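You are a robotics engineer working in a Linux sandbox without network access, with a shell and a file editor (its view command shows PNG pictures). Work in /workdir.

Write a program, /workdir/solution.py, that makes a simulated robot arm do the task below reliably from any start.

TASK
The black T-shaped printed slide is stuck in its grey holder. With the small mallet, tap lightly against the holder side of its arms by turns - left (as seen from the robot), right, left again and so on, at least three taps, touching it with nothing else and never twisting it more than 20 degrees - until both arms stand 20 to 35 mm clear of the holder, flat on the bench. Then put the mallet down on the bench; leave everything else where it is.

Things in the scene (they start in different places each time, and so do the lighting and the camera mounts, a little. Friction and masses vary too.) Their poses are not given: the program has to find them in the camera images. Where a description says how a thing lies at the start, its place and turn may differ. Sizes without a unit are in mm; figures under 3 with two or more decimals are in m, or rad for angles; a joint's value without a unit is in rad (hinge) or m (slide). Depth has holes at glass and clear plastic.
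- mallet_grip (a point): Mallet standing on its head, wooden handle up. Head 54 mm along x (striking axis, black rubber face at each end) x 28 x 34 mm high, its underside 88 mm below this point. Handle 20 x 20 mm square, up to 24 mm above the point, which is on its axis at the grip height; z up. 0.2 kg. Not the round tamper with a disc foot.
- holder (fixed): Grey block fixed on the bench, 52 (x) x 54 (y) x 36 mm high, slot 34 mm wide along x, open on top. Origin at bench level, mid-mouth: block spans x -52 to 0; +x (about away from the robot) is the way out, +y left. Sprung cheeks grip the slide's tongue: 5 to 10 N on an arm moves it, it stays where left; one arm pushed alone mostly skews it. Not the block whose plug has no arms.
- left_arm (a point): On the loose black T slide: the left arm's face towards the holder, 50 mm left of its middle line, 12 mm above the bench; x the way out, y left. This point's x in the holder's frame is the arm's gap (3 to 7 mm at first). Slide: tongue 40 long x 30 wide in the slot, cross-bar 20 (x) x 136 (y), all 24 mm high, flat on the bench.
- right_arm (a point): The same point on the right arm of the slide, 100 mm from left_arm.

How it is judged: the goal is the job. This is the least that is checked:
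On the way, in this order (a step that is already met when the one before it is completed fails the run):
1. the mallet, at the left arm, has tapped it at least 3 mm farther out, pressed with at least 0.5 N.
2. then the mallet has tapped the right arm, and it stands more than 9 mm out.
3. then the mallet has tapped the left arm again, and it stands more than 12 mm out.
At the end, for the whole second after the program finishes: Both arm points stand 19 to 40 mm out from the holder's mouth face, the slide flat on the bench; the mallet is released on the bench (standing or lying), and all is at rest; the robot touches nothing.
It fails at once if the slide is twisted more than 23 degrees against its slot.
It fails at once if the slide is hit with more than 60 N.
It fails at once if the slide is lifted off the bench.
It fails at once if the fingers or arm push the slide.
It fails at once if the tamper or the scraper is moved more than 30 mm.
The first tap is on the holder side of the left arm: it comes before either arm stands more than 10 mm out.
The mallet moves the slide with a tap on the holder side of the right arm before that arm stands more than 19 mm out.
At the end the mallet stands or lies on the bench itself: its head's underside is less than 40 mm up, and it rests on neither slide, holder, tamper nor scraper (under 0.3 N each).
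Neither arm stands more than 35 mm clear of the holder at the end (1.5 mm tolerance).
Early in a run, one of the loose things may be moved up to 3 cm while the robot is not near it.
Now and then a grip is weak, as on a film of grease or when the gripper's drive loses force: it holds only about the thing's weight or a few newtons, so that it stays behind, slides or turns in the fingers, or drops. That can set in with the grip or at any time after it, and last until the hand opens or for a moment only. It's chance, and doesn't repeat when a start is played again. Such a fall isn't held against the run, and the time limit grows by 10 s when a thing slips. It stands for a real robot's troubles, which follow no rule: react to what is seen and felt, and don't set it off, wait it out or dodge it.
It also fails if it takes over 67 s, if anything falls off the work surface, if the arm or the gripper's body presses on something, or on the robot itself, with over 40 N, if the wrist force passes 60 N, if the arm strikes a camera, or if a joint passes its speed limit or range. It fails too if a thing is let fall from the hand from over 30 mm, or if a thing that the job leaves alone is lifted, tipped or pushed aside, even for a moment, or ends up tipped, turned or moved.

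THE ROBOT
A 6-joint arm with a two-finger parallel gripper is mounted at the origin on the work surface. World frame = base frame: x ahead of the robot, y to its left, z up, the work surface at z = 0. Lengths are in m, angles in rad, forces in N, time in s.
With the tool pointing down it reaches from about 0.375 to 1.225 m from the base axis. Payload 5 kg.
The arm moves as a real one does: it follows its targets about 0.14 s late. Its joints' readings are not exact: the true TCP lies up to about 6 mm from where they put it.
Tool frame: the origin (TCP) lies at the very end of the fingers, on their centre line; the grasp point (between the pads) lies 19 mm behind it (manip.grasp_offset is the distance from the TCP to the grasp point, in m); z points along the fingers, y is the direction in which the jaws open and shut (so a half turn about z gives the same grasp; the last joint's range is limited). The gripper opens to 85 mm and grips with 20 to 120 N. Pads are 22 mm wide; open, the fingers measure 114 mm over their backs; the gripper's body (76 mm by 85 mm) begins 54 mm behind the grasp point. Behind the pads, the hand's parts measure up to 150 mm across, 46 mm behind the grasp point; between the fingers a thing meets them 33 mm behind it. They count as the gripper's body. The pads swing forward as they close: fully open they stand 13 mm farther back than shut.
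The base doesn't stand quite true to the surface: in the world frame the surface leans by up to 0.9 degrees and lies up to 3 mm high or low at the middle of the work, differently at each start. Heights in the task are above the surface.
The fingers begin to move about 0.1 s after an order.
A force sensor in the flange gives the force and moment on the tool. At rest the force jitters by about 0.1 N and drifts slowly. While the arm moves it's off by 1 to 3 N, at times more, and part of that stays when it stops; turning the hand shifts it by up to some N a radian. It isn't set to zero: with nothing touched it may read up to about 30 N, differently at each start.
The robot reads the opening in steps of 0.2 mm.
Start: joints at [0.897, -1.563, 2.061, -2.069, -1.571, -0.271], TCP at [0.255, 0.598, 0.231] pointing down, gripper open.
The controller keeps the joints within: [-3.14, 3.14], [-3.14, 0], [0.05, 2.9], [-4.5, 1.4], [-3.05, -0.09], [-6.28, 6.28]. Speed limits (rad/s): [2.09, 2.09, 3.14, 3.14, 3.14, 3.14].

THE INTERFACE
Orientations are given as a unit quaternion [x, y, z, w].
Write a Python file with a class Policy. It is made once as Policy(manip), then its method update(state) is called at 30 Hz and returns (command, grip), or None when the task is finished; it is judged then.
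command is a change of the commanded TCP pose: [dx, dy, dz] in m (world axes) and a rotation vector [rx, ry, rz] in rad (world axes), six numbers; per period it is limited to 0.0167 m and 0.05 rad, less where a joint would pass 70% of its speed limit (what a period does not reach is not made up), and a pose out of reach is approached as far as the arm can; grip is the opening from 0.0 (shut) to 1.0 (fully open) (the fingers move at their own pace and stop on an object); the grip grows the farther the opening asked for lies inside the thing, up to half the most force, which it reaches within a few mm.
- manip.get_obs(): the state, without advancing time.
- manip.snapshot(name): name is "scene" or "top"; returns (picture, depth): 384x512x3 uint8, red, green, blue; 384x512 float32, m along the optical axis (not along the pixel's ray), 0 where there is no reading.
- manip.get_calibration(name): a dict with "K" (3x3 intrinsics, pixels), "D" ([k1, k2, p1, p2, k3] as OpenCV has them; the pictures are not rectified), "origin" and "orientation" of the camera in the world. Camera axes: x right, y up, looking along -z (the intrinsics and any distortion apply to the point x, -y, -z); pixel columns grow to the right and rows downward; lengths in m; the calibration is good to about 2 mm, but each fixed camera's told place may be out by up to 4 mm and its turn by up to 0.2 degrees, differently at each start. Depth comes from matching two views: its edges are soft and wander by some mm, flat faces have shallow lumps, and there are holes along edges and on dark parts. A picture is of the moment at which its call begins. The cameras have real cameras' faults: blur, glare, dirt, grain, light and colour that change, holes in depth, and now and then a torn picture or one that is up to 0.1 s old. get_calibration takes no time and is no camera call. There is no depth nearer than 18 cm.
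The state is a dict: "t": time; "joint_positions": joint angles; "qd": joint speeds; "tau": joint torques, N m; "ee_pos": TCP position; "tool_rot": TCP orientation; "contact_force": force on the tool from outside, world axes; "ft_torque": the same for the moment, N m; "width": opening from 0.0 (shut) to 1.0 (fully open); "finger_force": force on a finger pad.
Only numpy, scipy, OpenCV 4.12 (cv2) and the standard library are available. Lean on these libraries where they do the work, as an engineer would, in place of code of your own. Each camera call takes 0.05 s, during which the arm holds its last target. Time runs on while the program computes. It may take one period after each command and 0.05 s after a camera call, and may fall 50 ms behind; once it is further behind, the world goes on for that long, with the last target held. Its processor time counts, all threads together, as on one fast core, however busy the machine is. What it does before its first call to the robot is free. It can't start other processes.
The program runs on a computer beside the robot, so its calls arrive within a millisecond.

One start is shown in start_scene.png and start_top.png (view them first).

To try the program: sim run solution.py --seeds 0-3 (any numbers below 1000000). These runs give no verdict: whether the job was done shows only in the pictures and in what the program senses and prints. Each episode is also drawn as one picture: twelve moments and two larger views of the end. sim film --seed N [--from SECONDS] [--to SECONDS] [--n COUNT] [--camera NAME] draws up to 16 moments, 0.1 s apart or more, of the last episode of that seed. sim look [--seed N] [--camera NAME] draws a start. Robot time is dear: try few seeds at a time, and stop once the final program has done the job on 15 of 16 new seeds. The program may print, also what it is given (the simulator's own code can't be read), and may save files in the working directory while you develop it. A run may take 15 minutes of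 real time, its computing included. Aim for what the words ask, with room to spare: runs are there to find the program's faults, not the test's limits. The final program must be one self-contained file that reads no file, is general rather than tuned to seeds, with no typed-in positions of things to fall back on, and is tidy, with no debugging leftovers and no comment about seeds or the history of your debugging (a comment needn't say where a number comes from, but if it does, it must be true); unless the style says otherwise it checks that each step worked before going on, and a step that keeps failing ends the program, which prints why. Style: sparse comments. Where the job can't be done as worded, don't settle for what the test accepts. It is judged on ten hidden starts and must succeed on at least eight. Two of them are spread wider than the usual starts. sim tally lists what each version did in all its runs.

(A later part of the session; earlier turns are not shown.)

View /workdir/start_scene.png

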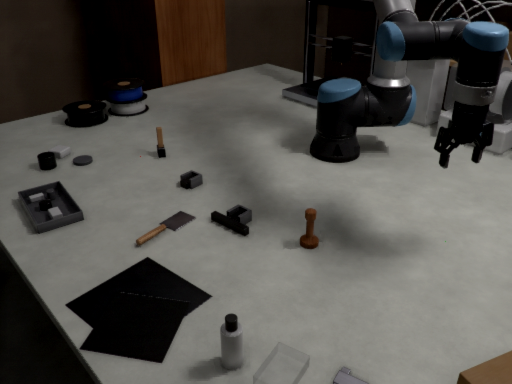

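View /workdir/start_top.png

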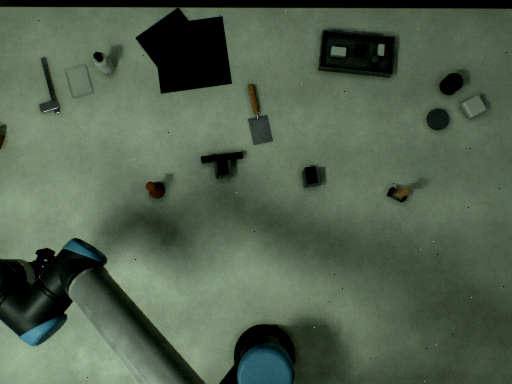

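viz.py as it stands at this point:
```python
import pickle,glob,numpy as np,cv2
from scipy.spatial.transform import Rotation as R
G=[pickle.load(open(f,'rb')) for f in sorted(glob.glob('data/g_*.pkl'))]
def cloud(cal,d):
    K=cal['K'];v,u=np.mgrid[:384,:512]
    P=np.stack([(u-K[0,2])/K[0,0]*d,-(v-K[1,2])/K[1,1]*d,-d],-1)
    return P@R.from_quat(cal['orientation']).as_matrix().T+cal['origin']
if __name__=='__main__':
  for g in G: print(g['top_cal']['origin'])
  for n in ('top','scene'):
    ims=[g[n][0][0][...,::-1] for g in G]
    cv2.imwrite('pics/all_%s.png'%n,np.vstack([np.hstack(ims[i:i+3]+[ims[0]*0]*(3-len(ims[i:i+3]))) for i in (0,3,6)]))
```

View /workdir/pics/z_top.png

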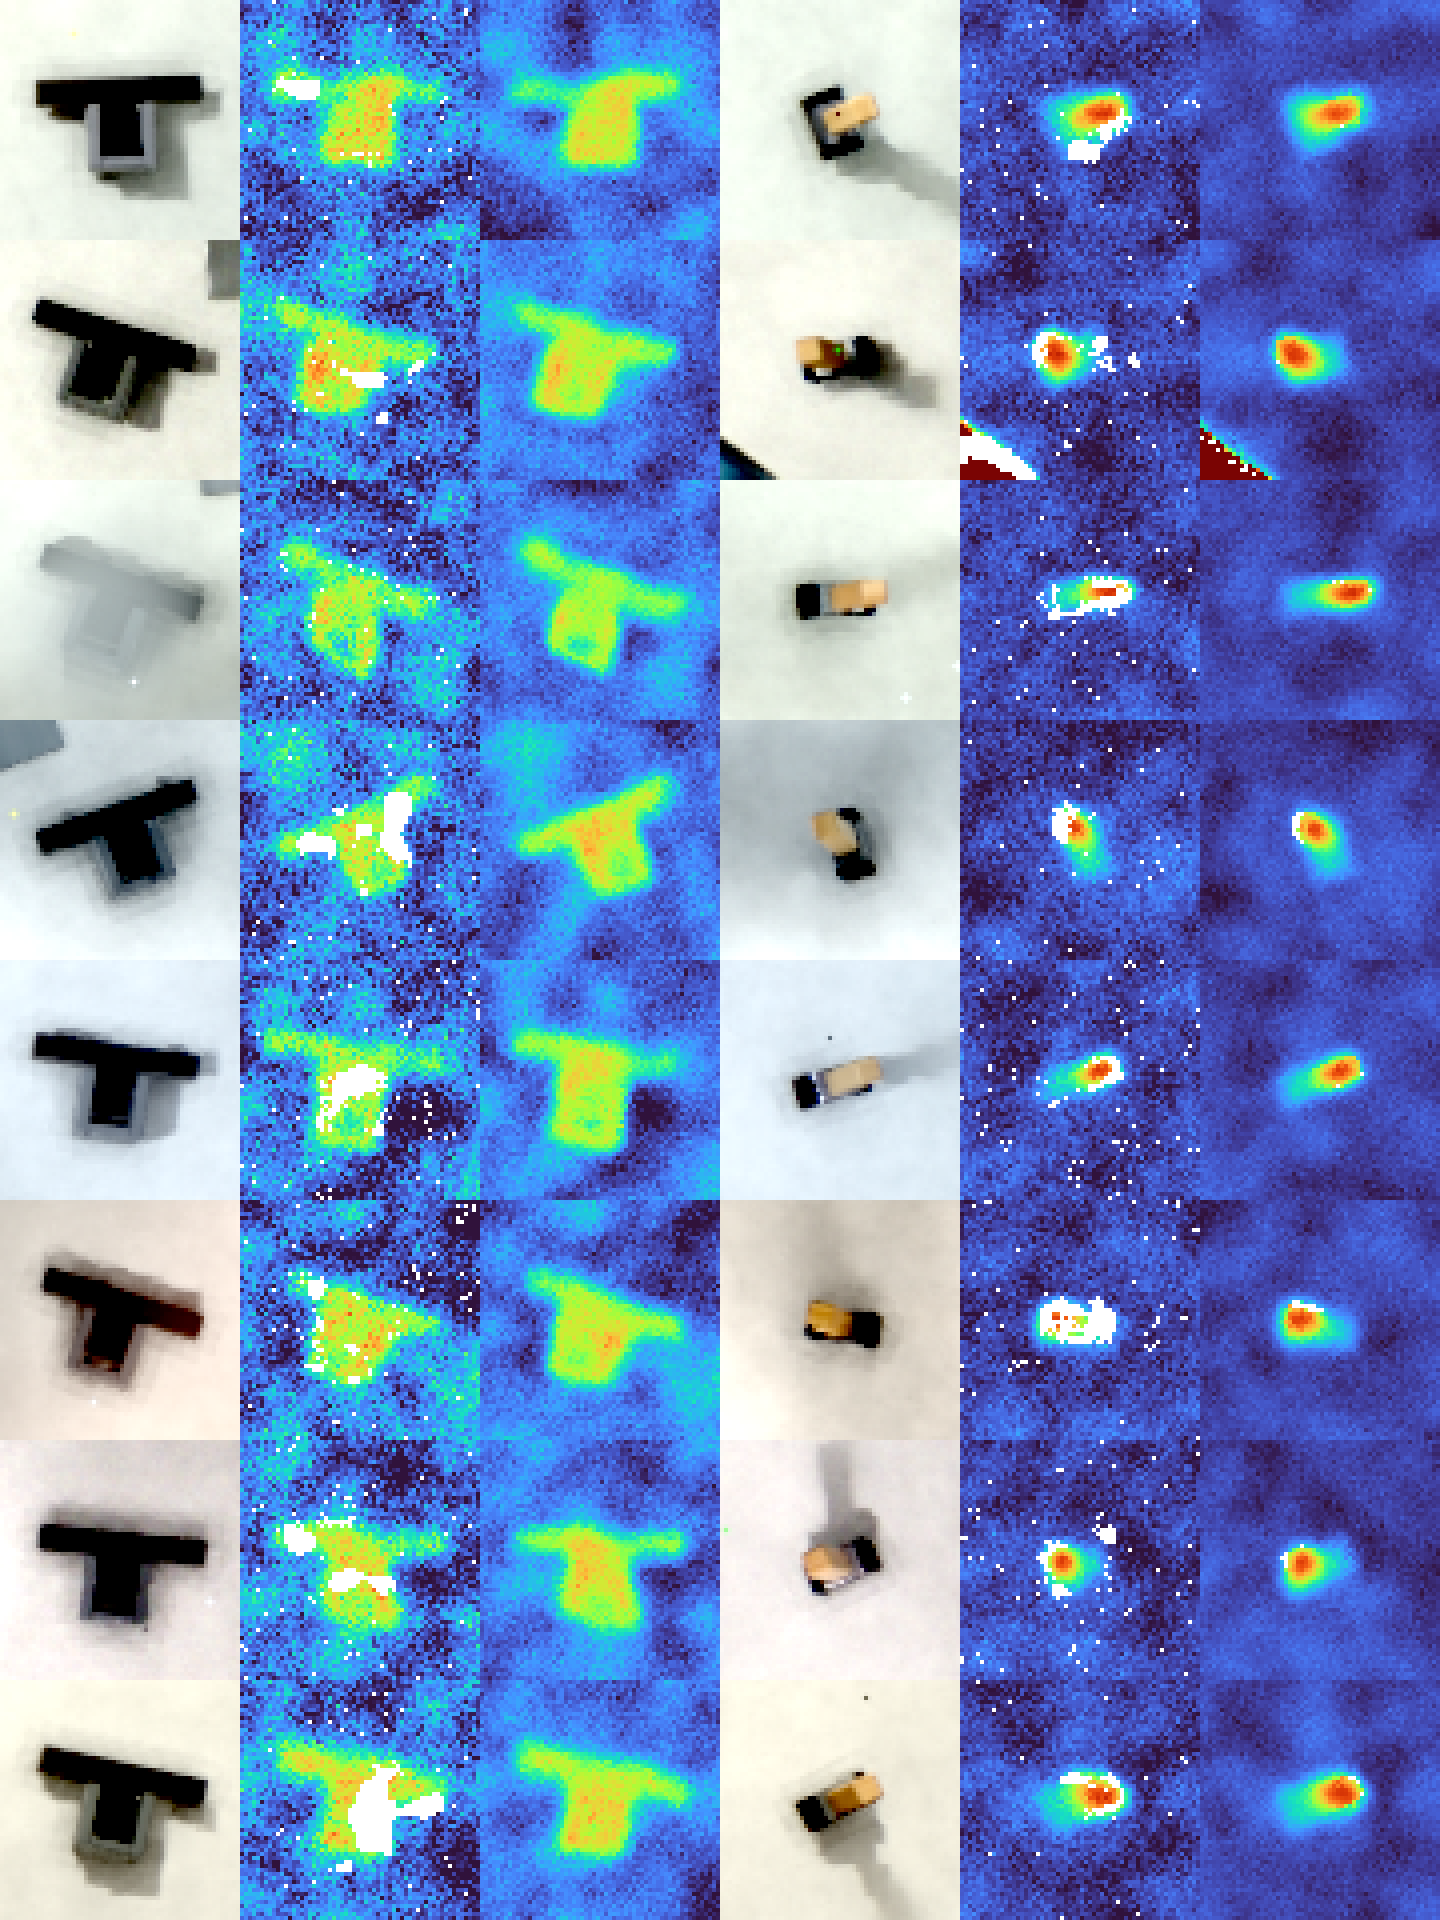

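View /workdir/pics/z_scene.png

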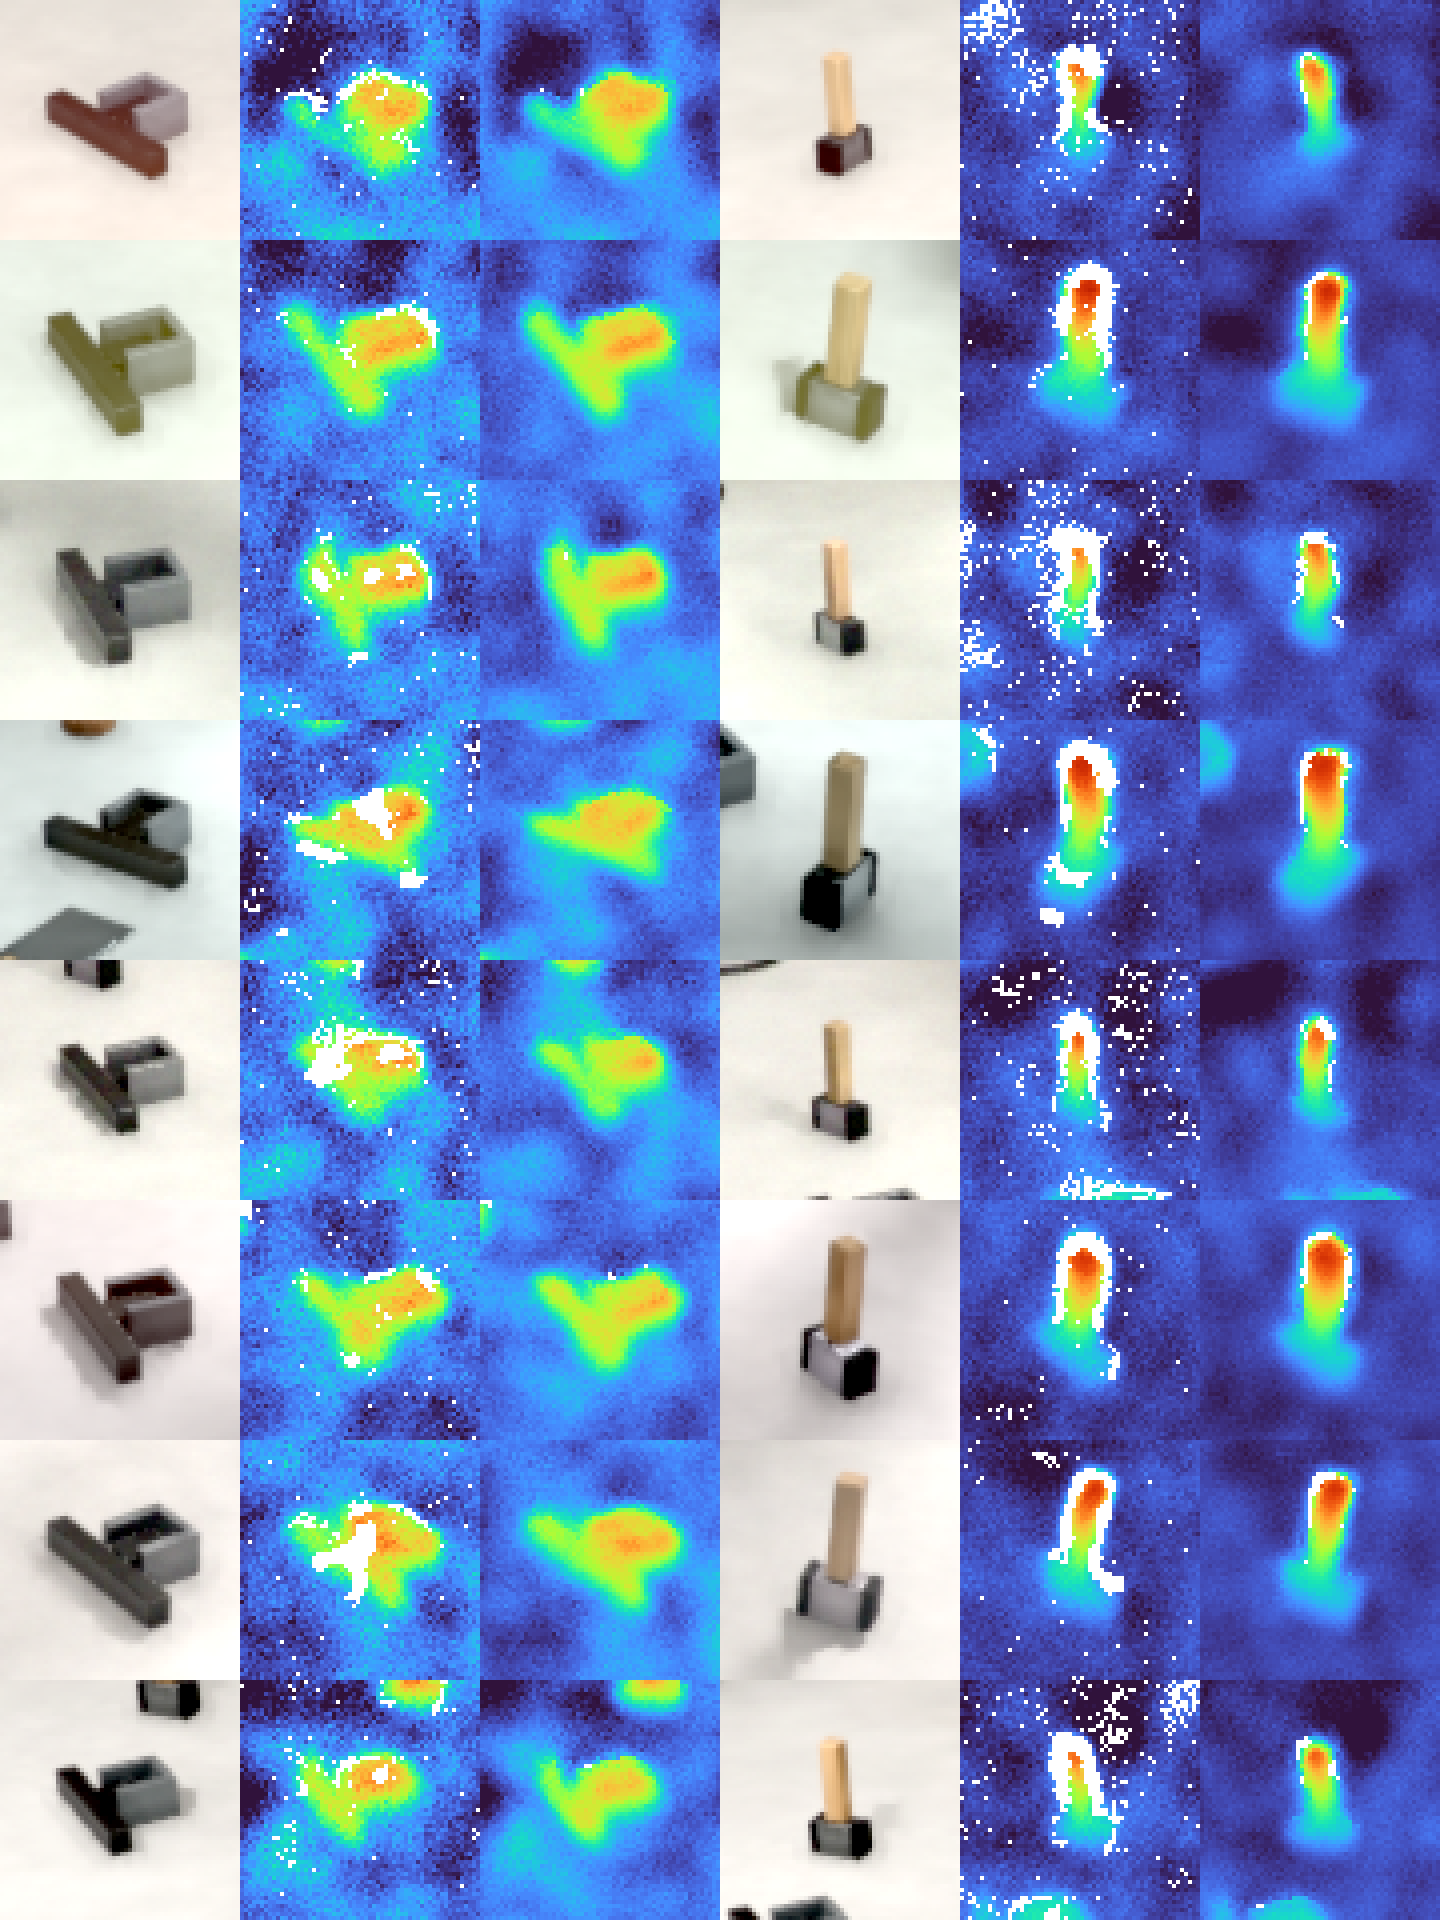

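```bash
cd /workdir; cat > vision.py <<'E'
import cv2
import numpy as np
from scipy import ndimage
from scipy.spatial.transform import Rotation

cv2.setNumThreads(1)

MM = 1e-3
ARM_Y = 0.050

# Models: boxes (x0, x1, y0, y1, z0, z1 in mm; material).
GREY, BLACK, SLOT, STEEL, RUBBER, WOOD = range(6)
HOLDER = [((-52, 0, 17, 27, 0, 36), GREY), ((-52, 0, -27, -17, 0, 36), GREY),
          ((-52, -45, -17, 17, 0, 36), GREY), ((-45, 0, -17, 17, 0, 24), SLOT)]
BAR = [((0, 20, -68, 68, 0, 24), BLACK)]
MALLET = [((-19, 19, -13, 13, 1, 33), STEEL), ((19, 27, -14, 14, 0, 34), RUBBER),
          ((-27, -19, -14, 14, 0, 34), RUBBER), ((-10, 10, -10, 10, 33, 112), WOOD)]
CORNERS = np.array([[i, 2 + j, 4 + k] for i in (0, 1) for j in (0, 1) for k in (0, 1)])
FACES = np.array([[0, 1, 3, 2], [4, 5, 7, 6], [0, 1, 5, 4], [2, 3, 7, 6], [0, 2, 6, 4], [1, 3, 7, 5]])


def turn(yaw):
    c, s = np.cos(yaw), np.sin(yaw)
    return np.array([[c, -s, 0], [s, c, 0], [0, 0, 1]])


def wrap(angle, period=2 * np.pi):
    return (angle + period / 2) % period - period / 2


class Camera:
    """One fixed camera, with its latest picture and the bench plane as it sees it."""

    def __init__(self, manip, name):
        self.manip, self.name = manip, name
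        cal = manip.get_calibration(name)
        self.K, self.D = np.array(cal["K"], float), np.array(cal["D"], float)
        self.origin = np.array(cal["origin"], float)
        self.R = Rotation.from_quat(cal["orientation"]).as_matrix() * [1, -1, -1]
        pixels = np.mgrid[:384, :512][::-1].reshape(2, -1).T.astype(np.float32)
        rays = cv2.undistortPoints(pixels[:, None], self.K, self.D)[:, 0]
        self.rays = (np.c_[rays, np.ones(len(rays))] @ self.R.T).reshape(384, 512, 3).astype(np.float32)
        self.plane = np.zeros(3)

    def shoot(self, count):
        shots = [self.manip.snapshot(self.name) for _ in range(count)]
        self.frames = np.array([s[0] for s in shots])
        self.depths = np.array([s[1] for s in shots])

    def cloud(self):
        seen = (self.depths > 0).sum(0)
        depth = self.depths.sum(0) / np.maximum(seen, 1)
        return self.origin + self.rays * depth[..., None], seen > 0

    def find_bench(self):
        points, seen = self.cloud()
        p = points[::4, ::4][seen[::4, ::4]]
        p = p[(np.abs(p[:, 0] - 0.6) < 0.3) & (np.abs(p[:, 1]) < 0.6)]
        A = np.c_[p[:, :2], np.ones(len(p))]
        for band in (0.03, 0.012, 0.006):
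            near = np.abs(p[:, 2] - A @ self.plane) < band
            self.plane = np.linalg.lstsq(A[near], p[near, 2], rcond=None)[0]

    def bench(self, xy):
        return np.asarray(xy)[..., :2] @ self.plane[:2] + self.plane[2]

    def on_bench(self, xy, height=0.0):
        return np.array([xy[0], xy[1], self.bench(xy) + height])

    def project(self, points):
        p = (points - self.origin) @ self.R
        if self.D.any():
            return cv2.projectPoints(p, np.zeros(3), np.zeros(3), self.K, self.D)[0][:, 0]
        return p[:, :2] / p[:, 2:] * [self.K[0, 0], self.K[1, 1]] + self.K[:2, 2]


class Patch:
    """Compares part of a picture with rendered boxes whose face colours are free."""
    FINE = 4

    def __init__(self, camera, bodies, margin=7):
        self.camera = camera
        outline = np.vstack([camera.project(corners) for corners, *_ in self.boxes(bodies)])
        self.low = np.clip(outline.min(0) - margin, 0, [500, 372]).astype(int)
        high = np.clip(outline.max(0) + margin, self.low + 8, [512, 384]).astype(int)
        self.w, self.h = high - self.low
        crop = np.median(camera.frames[:, self.low[1]:high[1], self.low[0]:high[0]], axis=0)
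        crop = np.sqrt(crop / max(np.percentile(crop, 80), 1) + 0.02)
        self.picture = crop.astype(np.float32)
        v, u = np.mgrid[-1:1:self.h * 1j, -1:1:self.w * 1j].reshape(2, -1)
        self.shading = np.stack([u * 0 + 1, u, v, u * u, u * v, v * v], 1).astype(np.float32)
        v, u = np.mgrid[:self.h * self.FINE, :self.w * self.FINE] // self.FINE
        self.pixel = (v * self.w + u).ravel()
        self.order = self.paint_order(self.boxes(bodies))
        self.weight = np.ones((self.w * self.h, 1), np.float32)
        self.soften(0.0)

    def soften(self, blur):
        self.blur = np.hypot(0.55, blur)
        picture = cv2.GaussianBlur(self.picture, (0, 0), blur) if blur else self.picture
        self.target = picture.reshape(-1, 3)

    def boxes(self, bodies):
        out = []
        for model, position, R in bodies:
            eye = (self.camera.origin - position) @ R
            for box, material in model:
                box = np.array(box) * MM
                facing = [f for f in range(6) if (eye[f // 2] > box[f]) == f % 2]
                out.append((box[CORNERS] @ R.T + position, facing, material, box, position, R))
        return out

    @staticmethod
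    def paint_order(boxes):
        def behind(a, b):
            _, facing, _, box, position, R = b
            local = (a[0] - position) @ R
            for f in range(6):
                if np.all((local[:, f // 2] - box[f]) * (2 * (f % 2) - 1) > -1.5 * MM):
                    return f not in facing
            return None

        def hidden_by(a, b):
            answer = behind(a, b)
            return behind(b, a) is False if answer is None else answer

        left, order = list(range(len(boxes))), []
        under = np.array([[i != j and hidden_by(boxes[i], boxes[j]) for j in left] for i in left])
        while left:
            order.append(left.pop(int(np.argmin(under[np.ix_(left, left)].sum(0)))))
        return order

    def coverage(self, bodies):
        boxes = self.boxes(bodies)
        labels = np.zeros((self.h * self.FINE, self.w * self.FINE), np.uint8)
        materials = sorted({b[2] for b in boxes})
        for i in self.order:
            corners, facing, material = boxes[i][:3]
            uv = ((self.camera.project(corners) - self.low + 0.5) * self.FINE - 0.5) * 16
            uv = np.rint(uv).astype(np.int32)
            for f in facing:
                label = 1 + 3 * materials.index(material) + f // 2
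                cv2.fillConvexPoly(labels, uv[FACES[f]], label, cv2.LINE_8, 4)
        n = 1 + 3 * len(materials)
        cover = np.bincount(self.pixel * n + labels.ravel(), minlength=self.w * self.h * n)
        cover = cover.reshape(self.h, self.w, n).astype(np.float32) / self.FINE ** 2
        return cv2.GaussianBlur(cover, (0, 0), self.blur).reshape(-1, n)

    def residual(self, bodies):
        self.cover = self.coverage(bodies)
        A = np.hstack([self.cover[:, 1:], self.shading]) * self.weight
        b = self.target * self.weight
        normal = (A.T @ A).astype(float) + 0.05 * np.eye(A.shape[1])
        self.colours = np.linalg.solve(normal, A.T @ b).astype(np.float32)
        return (b - A @ self.colours).ravel()

    def contrast(self):
        """Residual of the picture with no model at all."""
        A, b = self.shading * self.weight, self.target * self.weight
        return float(np.sum((b - A @ np.linalg.solve(A.T @ A, A.T @ b)) ** 2))


def refine(patches, scene, x, steps, blurs=(1.5, 1.0, 0.0, 0.0, 0.0)):
    """Gauss-Newton fit of scene(x, camera); returns x and the share of the picture left unexplained."""
    x, steps = np.array(x, float), np.array(steps, float)
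    for blur in blurs:
        for p in patches:
            p.soften(blur)
        scales = [p.contrast() ** -0.5 for p in patches]

        def residual(y):
            return np.concatenate([p.residual(scene(y, p.camera)) * s for p, s in zip(patches, scales)])

        r = residual(x)
        J = np.array([residual(x + d) - r for d in np.diag(steps)])
        H = J @ J.T
        move = -np.linalg.solve(H + 1e-3 * np.trace(H) / len(x) * np.eye(len(x)) + 1e-12 * np.eye(len(x)), J @ r)
        cost = r @ r
        start = x
        for gain in (1.0, 2.0, 4.0):
            trial = start + np.clip(move * gain, -8, 8) * steps
            r = residual(trial)
            if r @ r >= cost:
                break
            x, cost = trial, r @ r
    return x, float(cost) / len(patches)


def fixture(x, camera):
    """Holder at (x, y, yaw) with the slide's left and right gaps."""
    origin, R = camera.on_bench(x[:2]), turn(x[2])
    skew = np.arctan2(x[4] - x[3], 2 * ARM_Y)
    side = x[5] if len(x) > 5 else 0.0
    return [(HOLDER, origin, R), (BAR, origin + R @ [(x[3] + x[4]) / 2, side, 0], turn(x[2] + skew))]


def standing(x, camera):
    return [(MALLET, camera.on_bench(x[:2]), turn(x[2]))]


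def heights(camera):
    points, seen = camera.cloud()
    height = np.where(seen, points[..., 2] - camera.bench(points), 0).astype(np.float32)
    filled = cv2.blur(height, (5, 5)) / np.maximum(cv2.blur(seen.astype(np.float32), (5, 5)), 0.01)
    return points, np.where(seen, height, filled), seen


def spot_fixture(top):
    """Rough holder pose, from matching its height profile."""
    cell = 0.004
    _, height, _ = heights(top)
    gx, gy = np.mgrid[0.3:1.05:cell, -0.65:0.65:cell]
    grid = np.stack([gx, gy, gx * 0], -1).reshape(-1, 3)
    grid[:, 2] = top.bench(grid) + 0.025
    uv = top.project(grid).reshape(*gx.shape, 2).astype(np.float32)
    relief = np.clip(cv2.remap(height, uv, None, cv2.INTER_LINEAR), -0.01, 0.06)
    half = 22
    offsets = np.mgrid[-half:half + 1, -half:half + 1].transpose(1, 2, 0) * cell / MM
    best = (-1, None)
    for yaw in np.radians(np.arange(-72, 73, 8)):
        u, v = (offsets @ turn(yaw)[:2, :2]).transpose(2, 0, 1)
        shape = np.maximum(0.030 * ((u > -52) & (u < 5) & (np.abs(v) < 27)),
                           0.022 * ((u >= 5) & (u < 25) & (np.abs(v) < 68)))
        shape = cv2.GaussianBlur(shape.astype(np.float32), (0, 0), 1.2)
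        _, score, _, (j, i) = cv2.minMaxLoc(cv2.matchTemplate(relief, shape, cv2.TM_CCOEFF_NORMED))
        if score > best[0]:
            best = (score, np.array([gx[i + half, 0], gy[0, j + half], yaw]))
    return best


def spot_posts(camera):
    """Places of slim upright things about as tall as the mallet."""
    points, height, seen = heights(camera)
    labels, _ = ndimage.label(height > 0.05)
    posts = []
    for k, window in enumerate(ndimage.find_objects(labels), 1):
        inside = (labels[window] == k) & seen[window]
        p, h = points[window][inside], height[window][inside]
        if not 8 <= len(h) <= 600 or not 0.07 < np.percentile(h, 95) < 0.135:
            continue
        xy = np.median(p[h >= np.percentile(h, 70), :2], axis=0)
        if xy[0] > 0.15 and 0.35 < np.hypot(*xy) < 1.1:
            posts.append(xy)
    return posts
E
cat > t1.py <<'E'
from viz import G
from vision import *
import time
class M:
    def __init__(s,g): s.g=g; s.i=0
    def get_calibration(s,n): return s.g[n+'_cal']
    def snapshot(s,n): s.i+=1; return s.g[n][s.i%8]
np.set_printoptions(precision=4,suppress=True,linewidth=160)
def show(p,b):
    p.soften(0); r=p.residual(b).reshape(p.h,p.w,3)
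    im=np.hstack([p.picture,p.picture-r]); o=np.zeros((70,140,3)); o[:min(70,p.h),:min(140,2*p.w)]=im[:70,:140]
    return (np.clip(o,0,1.1)*230).astype('u1')[...,::-1]
if __name__=='__main__':
  rows=[]
  for g in G:
    m=M(g); cams=[Camera(m,n) for n in('top','scene')]
    t=time.process_time()
    for c in cams: c.shoot(5); c.find_bench()
    print('planes',[ (c.plane[:2],round(c.bench([.6,0]),4)) for c in cams])
    s,x0=spot_fixture(cams[0]); print(s,x0,time.process_time()-t)
    row=[]
    for c in cams:
        x=np.r_[x0,.005,.005]
        p=Patch(c,fixture(x,c))
        x,cost=refine([p],fixture,x,[.001,.001,.02,.001,.001],(2,1.5,1,0,0,0))
        print(' ',c.name,x,round(cost,3),round(time.process_time()-t,2)); row.append(show(p,fixture(x,c)))
    posts=spot_posts(cams[0]); print(posts, spot_posts(cams[1]))
    best=[]
    for xy in posts:
        res=[]
        for c in cams:
            p=Patch(c,standing(np.r_[xy,.8],c),9)
            rr=[]
            for yaw in np.arange(6)*np.pi/6:
                x=np.r_[xy,yaw]; p.order=p.paint_order(p.boxes(standing(x,c)))
                rr.append(refine([p],standing,x,[.001,.001,.06],(1.5,1,0,0)))
            x,cost=min(rr,key=lambda a:a[1]); p.order=p.paint_order(p.boxes(standing(x,c)))
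            im=show(p,standing(x,c)); w=p.cover[:,1:].sum(0)
            col=[(p.colours[3*i:3*i+3]*w[3*i:3*i+3,None]).sum(0)/w[3*i:3*i+3].sum() for i in range(3)]
            print('  post',c.name,x,round(cost,3),np.round(sorted(r[1] for r in rr),2),np.round(col[2]-col[1],2),round(time.process_time()-t,2))
            res.append(((col[2]-col[1])[0],im))
        best.append(res)
    res=max(best,key=lambda r:r[0][0]+r[1][0])
    rows.append(np.hstack(row+[r[1] for r in res]))
  cv2.imwrite('pics/fit.png',cv2.resize(np.vstack(rows),None,fx=3,fy=3,interpolation=0))
E
OMP_NUM_THREADS=1 python3 t1.py
```

View /workdir/pics/fit.png

```text
planes [(array([0.015 , 0.0021]), np.float64(0.0054)), (array([0.0154, 0.0027]), np.float64(0.0006))]
0.8983193635940552 [ 0.564  -0.058   0.1396] 0.05673660199999997
  top [ 0.5622 -0.0566  0.2223  0.0133 -0.0028] 0.282 0.09
  scene [ 0.572  -0.0486  0.1878  0.0082 -0.0056] 0.082 0.11
[array([0.9284, 0.522 ]), array([0.6672, 0.8644]), array([ 0.5232, -0.392 ]), array([0.4919, 0.3847])] [array([ 0.5208, -0.4049]), array([0.5039, 0.3998])]
  post top [0.9156 0.5143 1.038 ] 0.348 [0.35 0.35 0.37 0.41 0.44 0.5 ] [-0. -0. -0.] 0.21
  post scene [0.9295 0.5329 1.0872] 0.53 [0.53 0.53 0.54 0.54 0.54 0.54] [-0.07 -0.09 -0.13] 0.3
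  post top [0.6681 0.869  0.3088] 0.364 [0.36 0.37 0.39 0.52 0.53 0.53] [ 0.05  0.03 -0.05] 0.36
  post scene [ 0.6812  0.8772 -0.4455] 0.744 [0.74 0.84 0.84 0.86 0.88 0.91] [nan nan nan] 0.44
  post top [ 0.5261 -0.393   0.3943] 0.212 [0.21 0.21 0.22 0.22 0.22 0.7 ] [0.83 0.7  0.49] 0.51
  post scene [ 0.5276 -0.3898  0.4859] 0.053 [0.05 0.05 0.07 0.22 0.24 0.56] [0.54 0.53 0.39] 0.57
  post top [0.4846 0.3785 3.1266] 0.299 [0.3  0.31 0.31 0.33 0.35 0.45] [-0.17 -0.3  -0.37] 0.62
  post scene [0.507  0.4001 2.4402] 0.22 [0.22 0.22 0.36 0.36 0.36 0.37] [-0.06 -0.15 -0.22] 0.7
planes [(array([0.0056, 0.0104]), np.float64(0.0003)), (array([0.0031, 0.0133]), np.float64(-0.0069))]
0.9367180466651917 [ 0.628   0.182  -0.2793] 0.047443028
  top [ 0.6313  0.1774 -0.1497  0.0111 -0.0032] 0.281 0.08
  scene [ 0.6244  0.1851 -0.2418  0.0091  0.0051] 0.088 0.11
[array([0.9292, 0.5184]), array([ 0.4908, -0.3663]), array([0.4159, 0.4557])] [array([ 0.4751, -0.3673]), array([0.4133, 0.4577])]
  post top [0.9345 0.5279 1.339 ] 0.462 [0.46 0.47 0.48 0.56 0.59 0.59] [-0.07 -0.09 -0.07] 0.2
  post scene [0.9373 0.5431 1.8696] 0.61 [0.61 0.62 0.64 0.65 0.69 0.74] [0.07 0.07 0.07] 0.29
  post top [ 0.4887 -0.3617  0.7299] 0.351 [0.35 0.36 0.36 0.36 0.36 0.52] [ 0.02 -0.22 -0.2 ] 0.35
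  post scene [ 0.4918 -0.3525  2.7925] 0.116 [0.12 0.12 0.15 0.2  0.2  0.21] [-0.06 -0.16 -0.27] 0.41
  post top [0.4155 0.4511 1.6583] 0.327 [0.33 0.33 0.33 0.45 0.48 0.49] [0.32 0.22 0.09] 0.47
  post scene [0.4128 0.4608 1.8369] 0.15 [0.15 0.16 0.17 0.17 0.2  0.3 ] [0.3  0.24 0.24] 0.55
planes [(array([-0.0013,  0.01  ]), np.float64(-0.0015)), (array([-0.0031,  0.0117]), np.float64(0.0081))]
0.8968985080718994 [ 0.584   0.094  -0.4189] 0.041500906000000004
  top [ 0.5931  0.0986 -0.133   0.0135 -0.0099] 0.398 0.07
  scene [ 0.5756  0.1049 -0.2655  0.0143  0.0054] 0.195 0.1
[array([0.9275, 0.5296]), array([0.4671, 0.3528]), array([ 0.4085, -0.4518])] [array([ 0.3864, -0.4734]), array([0.4625, 0.3572])]
  post top [0.9358 0.5292 2.661 ] 0.38 [0.38 0.39 0.4  0.4  0.41 0.42] [-0.32 -0.33 -0.31] 0.19
  post scene [0.9379 0.5432 2.1741] 0.512 [0.51 0.52 0.52 0.57 0.57 0.6 ] [-0.12 -0.13 -0.13] 0.28
  post top [0.4652 0.3546 2.65  ] 0.235 [0.23 0.24 0.25 0.25 0.27 0.38] [-0.03 -0.17 -0.31] 0.34
  post scene [0.472  0.3671 2.2299] 0.229 [0.23 0.23 0.23 0.36 0.37 0.37] [-0.06 -0.16 -0.22] 0.42
  post top [ 0.4098 -0.4485  1.6398] 0.103 [0.1  0.13 0.15 0.27 0.4  0.4 ] [0.82 0.67 0.46] 0.49
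  post scene [ 0.4034 -0.4448  1.5456] 0.091 [0.09 0.11 0.14 0.18 0.21 0.31] [0.52 0.4  0.29] 0.55
planes [(array([-0.0129,  0.0021]), np.float64(-0.0021)), (array([-0.0124,  0.0011]), np.float64(-0.0087))]
0.8764367699623108 [ 0.624  -0.126   0.4189] 0.04468638700000005
  top [ 0.6252 -0.1276  0.3868  0.0081  0.0009] 0.141 0.08
  scene [ 0.6287 -0.1346  0.4427  0.0091 -0.002 ] 0.131 0.1
[array([0.9208, 0.5378]), array([0.5706, 0.3651]), array([ 0.5179, -0.3664])] [array([ 0.5091, -0.3871]), array([0.5769, 0.3607])]
  post top [0.9239 0.5353 0.023 ] 0.404 [0.4  0.42 0.43 0.43 0.44 0.44] [-0.21 -0.22 -0.23] 0.19
  post scene [0.9293 0.5292 3.9918] 0.424 [0.42 0.43 0.46 0.47 0.47 0.51] [-0.19 -0.19 -0.19] 0.28
  post top [0.5724 0.37   3.4452] 0.125 [0.13 0.13 0.13 0.38 0.39 0.4 ] [0.77 0.67 0.49] 0.35
  post scene [0.5757 0.3632 0.344 ] 0.16 [0.16 0.17 0.19 0.27 0.33 0.33] [0.31 0.26 0.16] 0.42
  post top [ 0.5174 -0.365   0.6155] 0.238 [0.24 0.24 0.25 0.27 0.27 0.32] [-0.03 -0.26 -0.38] 0.48
  post scene [ 0.5275 -0.3679  2.6752] 0.119 [0.12 0.13 0.19 0.2  0.2  0.27] [-0.18 -0.28 -0.36] 0.54
planes [(array([0.    , 0.0134]), np.float64(-0.0118)), (array([-0.0034,  0.0112]), np.float64(0.001))]
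0.8719530701637268 [ 0.6    -0.206  -0.1396] 0.044156847
  top [ 0.5999 -0.2059 -0.0619  0.0106 -0.0004] 0.114 0.07
  scene [ 0.6023 -0.2029 -0.0799  0.0134  0.0062] 0.132 0.09
[array([0.9324, 0.5247]), array([ 0.4941, -0.4304]), array([0.4453, 0.364 ])] [array([ 0.4906, -0.4384]), array([0.4542, 0.3598]), array([0.6064, 0.8957])]
  post top [0.9326 0.5281 2.8138] 0.416 [0.42 0.42 0.44 0.45 0.46 0.47] [-0.24 -0.27 -0.28] 0.18
  post scene [0.9418 0.5411 2.1385] 0.481 [0.48 0.48 0.53 0.6  0.6  0.66] [-0.06 -0.07 -0.06] 0.26
  post top [ 0.4925 -0.4277  1.8423] 0.163 [0.16 0.17 0.21 0.22 0.42 0.45] [0.68 0.6  0.44] 0.33
  post scene [ 0.4973 -0.4261  1.6635] 0.107 [0.11 0.12 0.23 0.23 0.25 0.59] [0.52 0.44 0.31] 0.39
  post top [0.4508 0.354  2.3406] 0.288 [0.29 0.29 0.3  0.3  0.34 0.46] [-0.11 -0.2  -0.29] 0.45
  post scene [0.4594 0.3692 2.0061] 0.289 [0.29 0.29 0.36 0.39 0.4  0.4 ] [-0.03 -0.12 -0.19] 0.52
planes [(array([-0.0101, -0.0038]), np.float64(-0.008)), (array([-0.0095, -0.0025]), np.float64(0.0026))]
0.8951212763786316 [ 0.584   0.082  -0.4189] 0.03791758399999967
  top [ 0.5921  0.087  -0.2591  0.0054  0.0031] 0.138 0.07
  scene [ 0.5893  0.0867 -0.3128  0.0059  0.0083] 0.167 0.09
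[array([0.9235, 0.5235]), array([ 0.48  , -0.3835]), array([0.4369, 0.366 ])] [array([ 0.4807, -0.3905]), array([0.4397, 0.363 ])]
  post top [0.9283 0.528  0.6451] 0.39 [0.39 0.39 0.4  0.4  0.41 0.41] [-0.2  -0.18 -0.17] 0.18
  post scene [ 0.9368  0.5434 -0.5268] 0.423 [0.42 0.46 0.51 0.51 0.51 0.54] [-0.21 -0.21 -0.21] 0.27
  post top [ 0.4816 -0.3738  0.1376] 0.33 [0.33 0.34 0.36 0.37 0.4  0.42] [-0.03 -0.15 -0.22] 0.33
  post scene [ 0.4883 -0.3681  2.5641] 0.141 [0.14 0.14 0.15 0.22 0.23 0.23] [-0.17 -0.26 -0.34] 0.4
  post top [0.4384 0.3634 1.4153] 0.118 [0.12 0.12 0.12 0.24 0.41 0.5 ] [0.79 0.57 0.22] 0.47
  post scene [0.4365 0.3626 1.3569] 0.17 [0.17 0.19 0.33 0.33 0.35 0.41] [0.48 0.38 0.26] 0.53
planes [(array([-0.0121, -0.0015]), np.float64(0.0091)), (array([-0.0111,  0.0017]), np.float64(0.0005))]
0.9077709913253784 [0.548 0.154 0.   ] 0.036067644000000065
  top [ 0.5508  0.154  -0.022   0.0075  0.0002] 0.104 0.06
  scene [ 0.5561  0.157   0.0601  0.0135 -0.0016] 0.156 0.09
[array([0.9191, 0.5215]), array([ 0.4893, -0.3261]), array([0.3993, 0.3586])] [array([ 0.4931, -0.3359]), array([0.4033, 0.3618])]
  post top [0.9215 0.5237 0.7522] 0.385 [0.39 0.39 0.4  0.4  0.4  0.42] [-0.17 -0.17 -0.21] 0.18
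  post scene [0.9165 0.5072 2.5552] 0.456 [0.46 0.46 0.49 0.51 0.52 0.57] [-0.31 -0.3  -0.3 ] 0.27
  post top [ 0.4924 -0.3222 -0.0113] 0.348 [0.35 0.36 0.36 0.38 0.4  0.42] [-0.02 -0.16 -0.25] 0.33
  post scene [ 0.5025 -0.3172  2.5862] 0.14 [0.14 0.14 0.15 0.22 0.22 0.24] [-0.21 -0.29 -0.36] 0.4
  post top [0.4041 0.361  2.0002] 0.319 [0.32 0.33 0.33 0.46 0.47 0.52] [0.71 0.57 0.43] 0.46
  post scene [0.4093 0.3658 2.0401] 0.185 [0.19 0.19 0.19 0.21 0.37 0.5 ] [0.34 0.26 0.18] 0.54
planes [(array([0.0093, 0.0122]), np.float64(-0.0015)), (array([0.003 , 0.0123]), np.float64(0.0026))]
0.9434683322906494 [ 0.624  -0.222  -0.1396] 0.03686193400000004
  top [ 0.6191 -0.2201 -0.01    0.0174 -0.0016] 0.205 0.06
  scene [ 0.6199 -0.2159 -0.1548  0.0079  0.0042] 0.101 0.09
[array([0.925 , 0.5221]), array([0.5214, 0.3719]), array([ 0.4671, -0.372 ])] [array([ 0.4593, -0.3787]), array([0.5277, 0.3751])]
  post top [0.9238 0.5282 0.1272] 0.37 [0.37 0.37 0.38 0.44 0.45 0.49] [-0.14 -0.14 -0.14] 0.17
  post scene [0.9256 0.5305 1.5849] 0.534 [0.53 0.54 0.54 0.55 0.55 0.58] [-0.14 -0.14 -0.13] 0.26
  post top [0.5152 0.3687 2.9844] 0.27 [0.27 0.28 0.29 0.3  0.31 0.32] [-0.11 -0.21 -0.15] 0.32
  post scene [0.5307 0.3831 2.5479] 0.236 [0.24 0.24 0.28 0.38 0.38 0.39] [-0.1  -0.2  -0.28] 0.39
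  post top [ 0.4692 -0.3749  2.0848] 0.287 [0.29 0.32 0.33 0.34 0.34 0.36] [0.69 0.51 0.27] 0.45
  post scene [ 0.4655 -0.3694  1.8677] 0.099 [0.1  0.11 0.11 0.12 0.21 0.23] [0.62 0.5  0.34] 0.51
/workdir/t1.py:39: RuntimeWarning: invalid value encountered in divide
  col=[(p.colours[3*i:3*i+3]*w[3*i:3*i+3,None]).sum(0)/w[3*i:3*i+3].sum() for i in range(3)]
```

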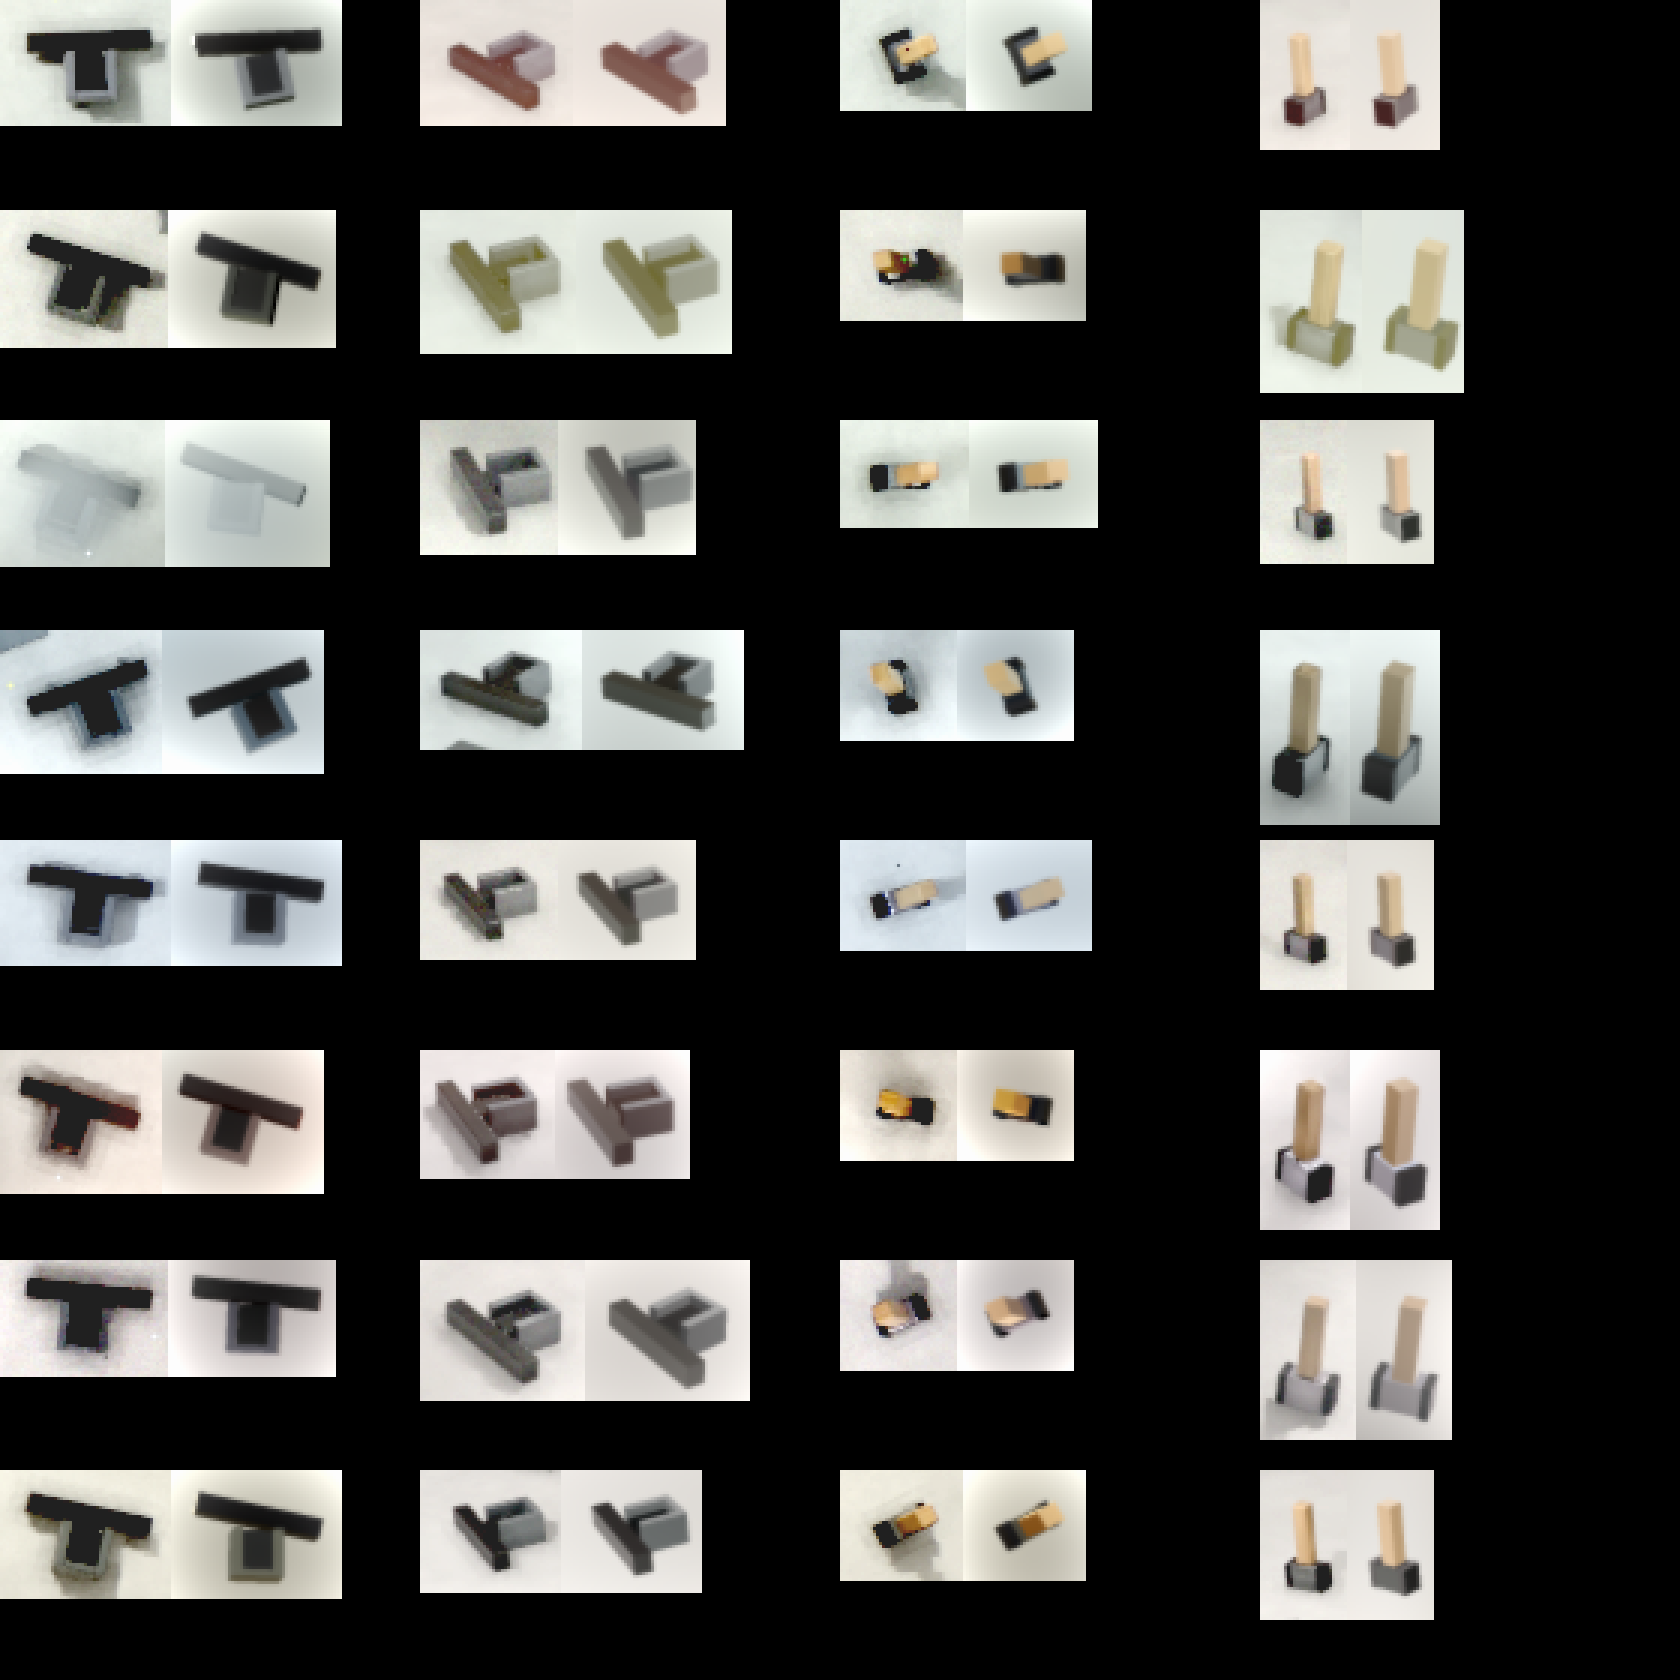

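```bash
cd /workdir; python3 - <<'E'
s=open('vision.py').read()
a=s.index('class Patch'); b=s.index('def heights')
s=s[:a]+'''class Patch:
    """Compares the edges in part of a picture with rendered boxes whose face colours are free."""
    FINE = 4
    INSET = 0.8
    WIDE = 2.0
    SHARP = 0.5
    POW = 0.5

    def __init__(self, camera, bodies, margin=7):
        self.camera = camera
        outline = np.vstack([camera.project(corners) for corners, *_ in self.boxes(bodies)])
        self.low = np.clip(outline.min(0) - margin, 0, [500, 372]).astype(int)
        high = np.clip(outline.max(0) + margin, self.low + 8, [512, 384]).astype(int)
        self.w, self.h = high - self.low
        crop = np.median(camera.frames[:, self.low[1]:high[1], self.low[0]:high[0]], axis=0)
        self.picture = ((crop / max(np.percentile(crop, 80), 1) + 0.02) ** self.POW).astype(np.float32)
        v, u = np.mgrid[:self.h * self.FINE, :self.w * self.FINE] // self.FINE
        self.pixel = (v * self.w + u).ravel()
        self.weight = np.ones((self.w * self.h, 1), np.float32)

    def prepare(self, bodies, blur):
        self.order = self.paint_order(self.boxes(bodies))
        self.blur = blur
        self.target = self.edges(self.picture, blur) * self.weight
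        self.target /= np.linalg.norm(self.target) + 1e-9

    def edges(self, image, blur):
        if blur:
            image = cv2.GaussianBlur(image, (0, 0), blur)
        image = image - cv2.GaussianBlur(image, (0, 0), self.WIDE + self.blur)
        return image.reshape(self.w * self.h, -1)

    def boxes(self, bodies):
        out = []
        for model, position, R in bodies:
            eye = (self.camera.origin - position) @ R
            for box, material in model:
                box = (np.array(box) + self.INSET * np.array([1, -1] * 3)) * MM
                facing = [f for f in range(6) if (eye[f // 2] > box[f]) == f % 2]
                out.append((box[CORNERS] @ R.T + position, facing, material, box, position, R))
        return out

    @staticmethod
    def paint_order(boxes):
        def behind(a, b):
            _, facing, _, box, position, R = b
            local = (a[0] - position) @ R
            for f in range(6):
                if np.all((local[:, f // 2] - box[f]) * (2 * (f % 2) - 1) > -1.5 * MM):
                    return f not in facing
            return None

        def hidden_by(a, b):
            answer = behind(a, b)
            return behind(b, a) is False if answer is None else answer

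        left, order = list(range(len(boxes))), []
        under = np.array([[i != j and hidden_by(boxes[i], boxes[j]) for j in left] for i in left])
        while left:
            order.append(left.pop(int(np.argmin(under[np.ix_(left, left)].sum(0)))))
        return order

    def coverage(self, bodies):
        boxes = self.boxes(bodies)
        labels = np.zeros((self.h * self.FINE, self.w * self.FINE), np.uint8)
        materials = sorted({b[2] for b in boxes})
        for i in self.order:
            corners, facing, material = boxes[i][:3]
            uv = ((self.camera.project(corners) - self.low + 0.5) * self.FINE - 0.5) * 16
            uv = np.rint(uv).astype(np.int32)
            for f in facing:
                label = 1 + 3 * materials.index(material) + f // 2
                cv2.fillConvexPoly(labels, uv[FACES[f]], label, cv2.LINE_8, 4)
        n = 1 + 3 * len(materials)
        cover = np.bincount(self.pixel * n + labels.ravel(), minlength=self.w * self.h * n)
        return cover.reshape(self.h, self.w, n)[..., 1:].astype(np.float32) / self.FINE ** 2

    def residual(self, bodies):
        A = self.edges(self.coverage(bodies), np.hypot(self.SHARP, self.blur)) * self.weight
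        normal = (A.T @ A).astype(float) + 0.02 * np.eye(A.shape[1])
        colours = np.linalg.solve(normal, A.T @ self.target).astype(np.float32)
        return (self.target - A @ colours).ravel()


def refine(patches, scene, x, steps, blurs=(1.5, 1.0, 0.0, 0.0, 0.0)):
    """Gauss-Newton fit of scene(x, camera); returns x and the share of the edges left unexplained."""
    def residual(y):
        return np.concatenate([p.residual(scene(y, p.camera)) for p in patches])

    x, steps = np.array(x, float), np.array(steps, float)
    for blur in blurs:
        for p in patches:
            p.prepare(scene(x, p.camera), blur)
        r = residual(x)
        J = np.array([residual(x + d) - residual(x - d) for d in np.diag(steps)]) / 2
        H = J @ J.T
        move = -np.linalg.solve(H + (2e-3 * H.diagonal().mean() + 1e-12) * np.eye(len(x)), J @ r)
        start, cost = x, r @ r
        for gain in (1.0, 2.0, 4.0):
            trial = start + np.clip(move * gain, -8, 8) * steps
            r = residual(trial)
            if r @ r >= cost:
                break
            x, cost = trial, r @ r
    return x, float(cost) / len(patches)


def fixture(x, camera):
    """Holder at (x, y, yaw); slide with its mean gap and its twist."""
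    origin, R = camera.on_bench(x[:2]), turn(x[2])
    skew = x[4] if len(x) > 4 else 0.0
    return [(HOLDER, origin, R), (BAR, origin + R @ [x[3], 0, 0], turn(x[2] + skew))]


def standing(x, camera):
    return [(MALLET, camera.on_bench(x[:2]), turn(x[2]))]


'''+s[b:]
open('vision.py','w').write(s)
E
cat > t2.py <<'E'
from t1 import *
import vision,itertools
S=[]
for g in G:
    m=M(g); cams=[Camera(m,n) for n in('top','scene')]
    for c in cams: c.shoot(5); c.find_bench()
    x0=spot_fixture(cams[0])[1]
    t=(cams[0].plane[:2]+cams[1].plane[:2])/2
    for c in cams: c.plane=np.r_[t,-t@[.6,0]]
    S.append((cams,x0))
def run(v=False):
    o=[]
    for cams,x0 in S:
        r=[]
        for c in cams:
            x=np.r_[x0,.005]
            p=Patch(c,fixture(x,c),9)
            x,cost=refine([p],lambda y,c:fixture(np.r_[y,.005],c),x[:3],[.001,.001,.02],(2.5,1.5,1))
            x,cost=refine([p],fixture,np.r_[x,.005],[.001,.001,.02,.001],(.7,0,0,0))
            r.append(np.r_[x,cost])
        o.append(r)
        if v: print(r[0],r[1],r[1]-r[0])
    o=np.array(o); d=o[:,1]-o[:,0]
    return 'cost',o[:,:,4].mean(0),'dyaw',d[:,2].mean().round(4),d[:,2].std().round(4),'dgap',(d[:,3].mean()*1e3).round(2),(d[:,3].std()*1e3).round(2)
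if __name__=='__main__':
  print(run(True))
  for k,vs in dict(INSET=(0.3,1.2,1.6),WIDE=(1.2,3),SHARP=(.3,.7),POW=(.3,.75,1)).items():
    old=getattr(Patch,k)
    for v in vs: setattr(Patch,k,v); print(k,v,*run())
    setattr(Patch,k,old)
E
OMP_NUM_THREADS=1 python3 t2.py
```

```text
[ 0.5677 -0.0579  0.0571  0.0022  0.3756] [ 0.5688 -0.0529  0.055   0.0036  0.1597] [ 0.0011  0.005  -0.0022  0.0014 -0.2159]
[ 0.6322  0.1794 -0.2878  0.0046  0.4578] [ 0.6305  0.1912 -0.2867  0.0053  0.2342] [-0.0017  0.0118  0.0012  0.0007 -0.2236]
[ 0.585   0.1025 -0.4169  0.011   0.8429] [ 0.5678  0.0917 -0.338   0.0067  0.2819] [-0.0172 -0.0108  0.0788 -0.0043 -0.561 ]
[ 0.6269 -0.1281  0.318   0.003   0.3533] [ 0.6365 -0.1239  0.3147  0.0035  0.3171] [ 0.0096  0.0042 -0.0033  0.0005 -0.0362]
[ 0.5977 -0.2048 -0.1583  0.0049  0.2486] [ 0.6001 -0.2076 -0.1472  0.0078  0.2802] [ 0.0024 -0.0027  0.0111  0.0029  0.0316]
[ 0.5892  0.0862 -0.2949  0.0038  0.3989] [ 0.5857  0.0829 -0.2918  0.006   0.204 ] [-0.0034 -0.0033  0.0031  0.0022 -0.1949]
[ 0.553   0.1547 -0.0911  0.0026  0.2964] [ 0.5541  0.1535 -0.0897  0.0041  0.231 ] [ 0.0012 -0.0012  0.0014  0.0015 -0.0654]
[ 0.6235 -0.2214 -0.1925  0.0044  0.3563] [ 0.617  -0.2221 -0.1876  0.0055  0.2775] [-0.0065 -0.0007  0.0049  0.0011 -0.0788]
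('cost', array([0.4162, 0.2482]), 'dyaw', np.float64(0.0119), np.float64(0.0257), 'dgap', np.float64(0.76), np.float64(2.03))
INSET 0.3 cost [0.4086 0.3461] dyaw -0.0019 0.0094 dgap 1.36 1.67
INSET 1.2 cost [0.4175 0.2179] dyaw 0.0052 0.0057 dgap 2.83 2.81
INSET 1.6 cost [0.4512 0.2318] dyaw 0.0067 0.0051 dgap 3.16 2.34
WIDE 1.2 cost [0.4598 0.3507] dyaw 0.0028 0.0053 dgap 2.04 2.33
WIDE 3 cost [0.3569 0.1951] dyaw 0.0033 0.0046 dgap 2.56 2.55
SHARP 0.3 cost [0.4149 0.2965] dyaw 0.0025 0.0045 dgap 1.88 1.19
SHARP 0.7 cost [0.4231 0.2359] dyaw 0.0008 0.0075 dgap 1.57 0.74
POW 0.3 cost [0.3647 0.2847] dyaw 0.0031 0.0054 dgap 2.6 2.98
POW 0.75 cost [0.4821 0.2219] dyaw -0.0022 0.0134 dgap 1.96 2.48
POW 1 cost [0.5626 0.2165] dyaw -0.0081 0.0269 dgap 1.51 1.93
```

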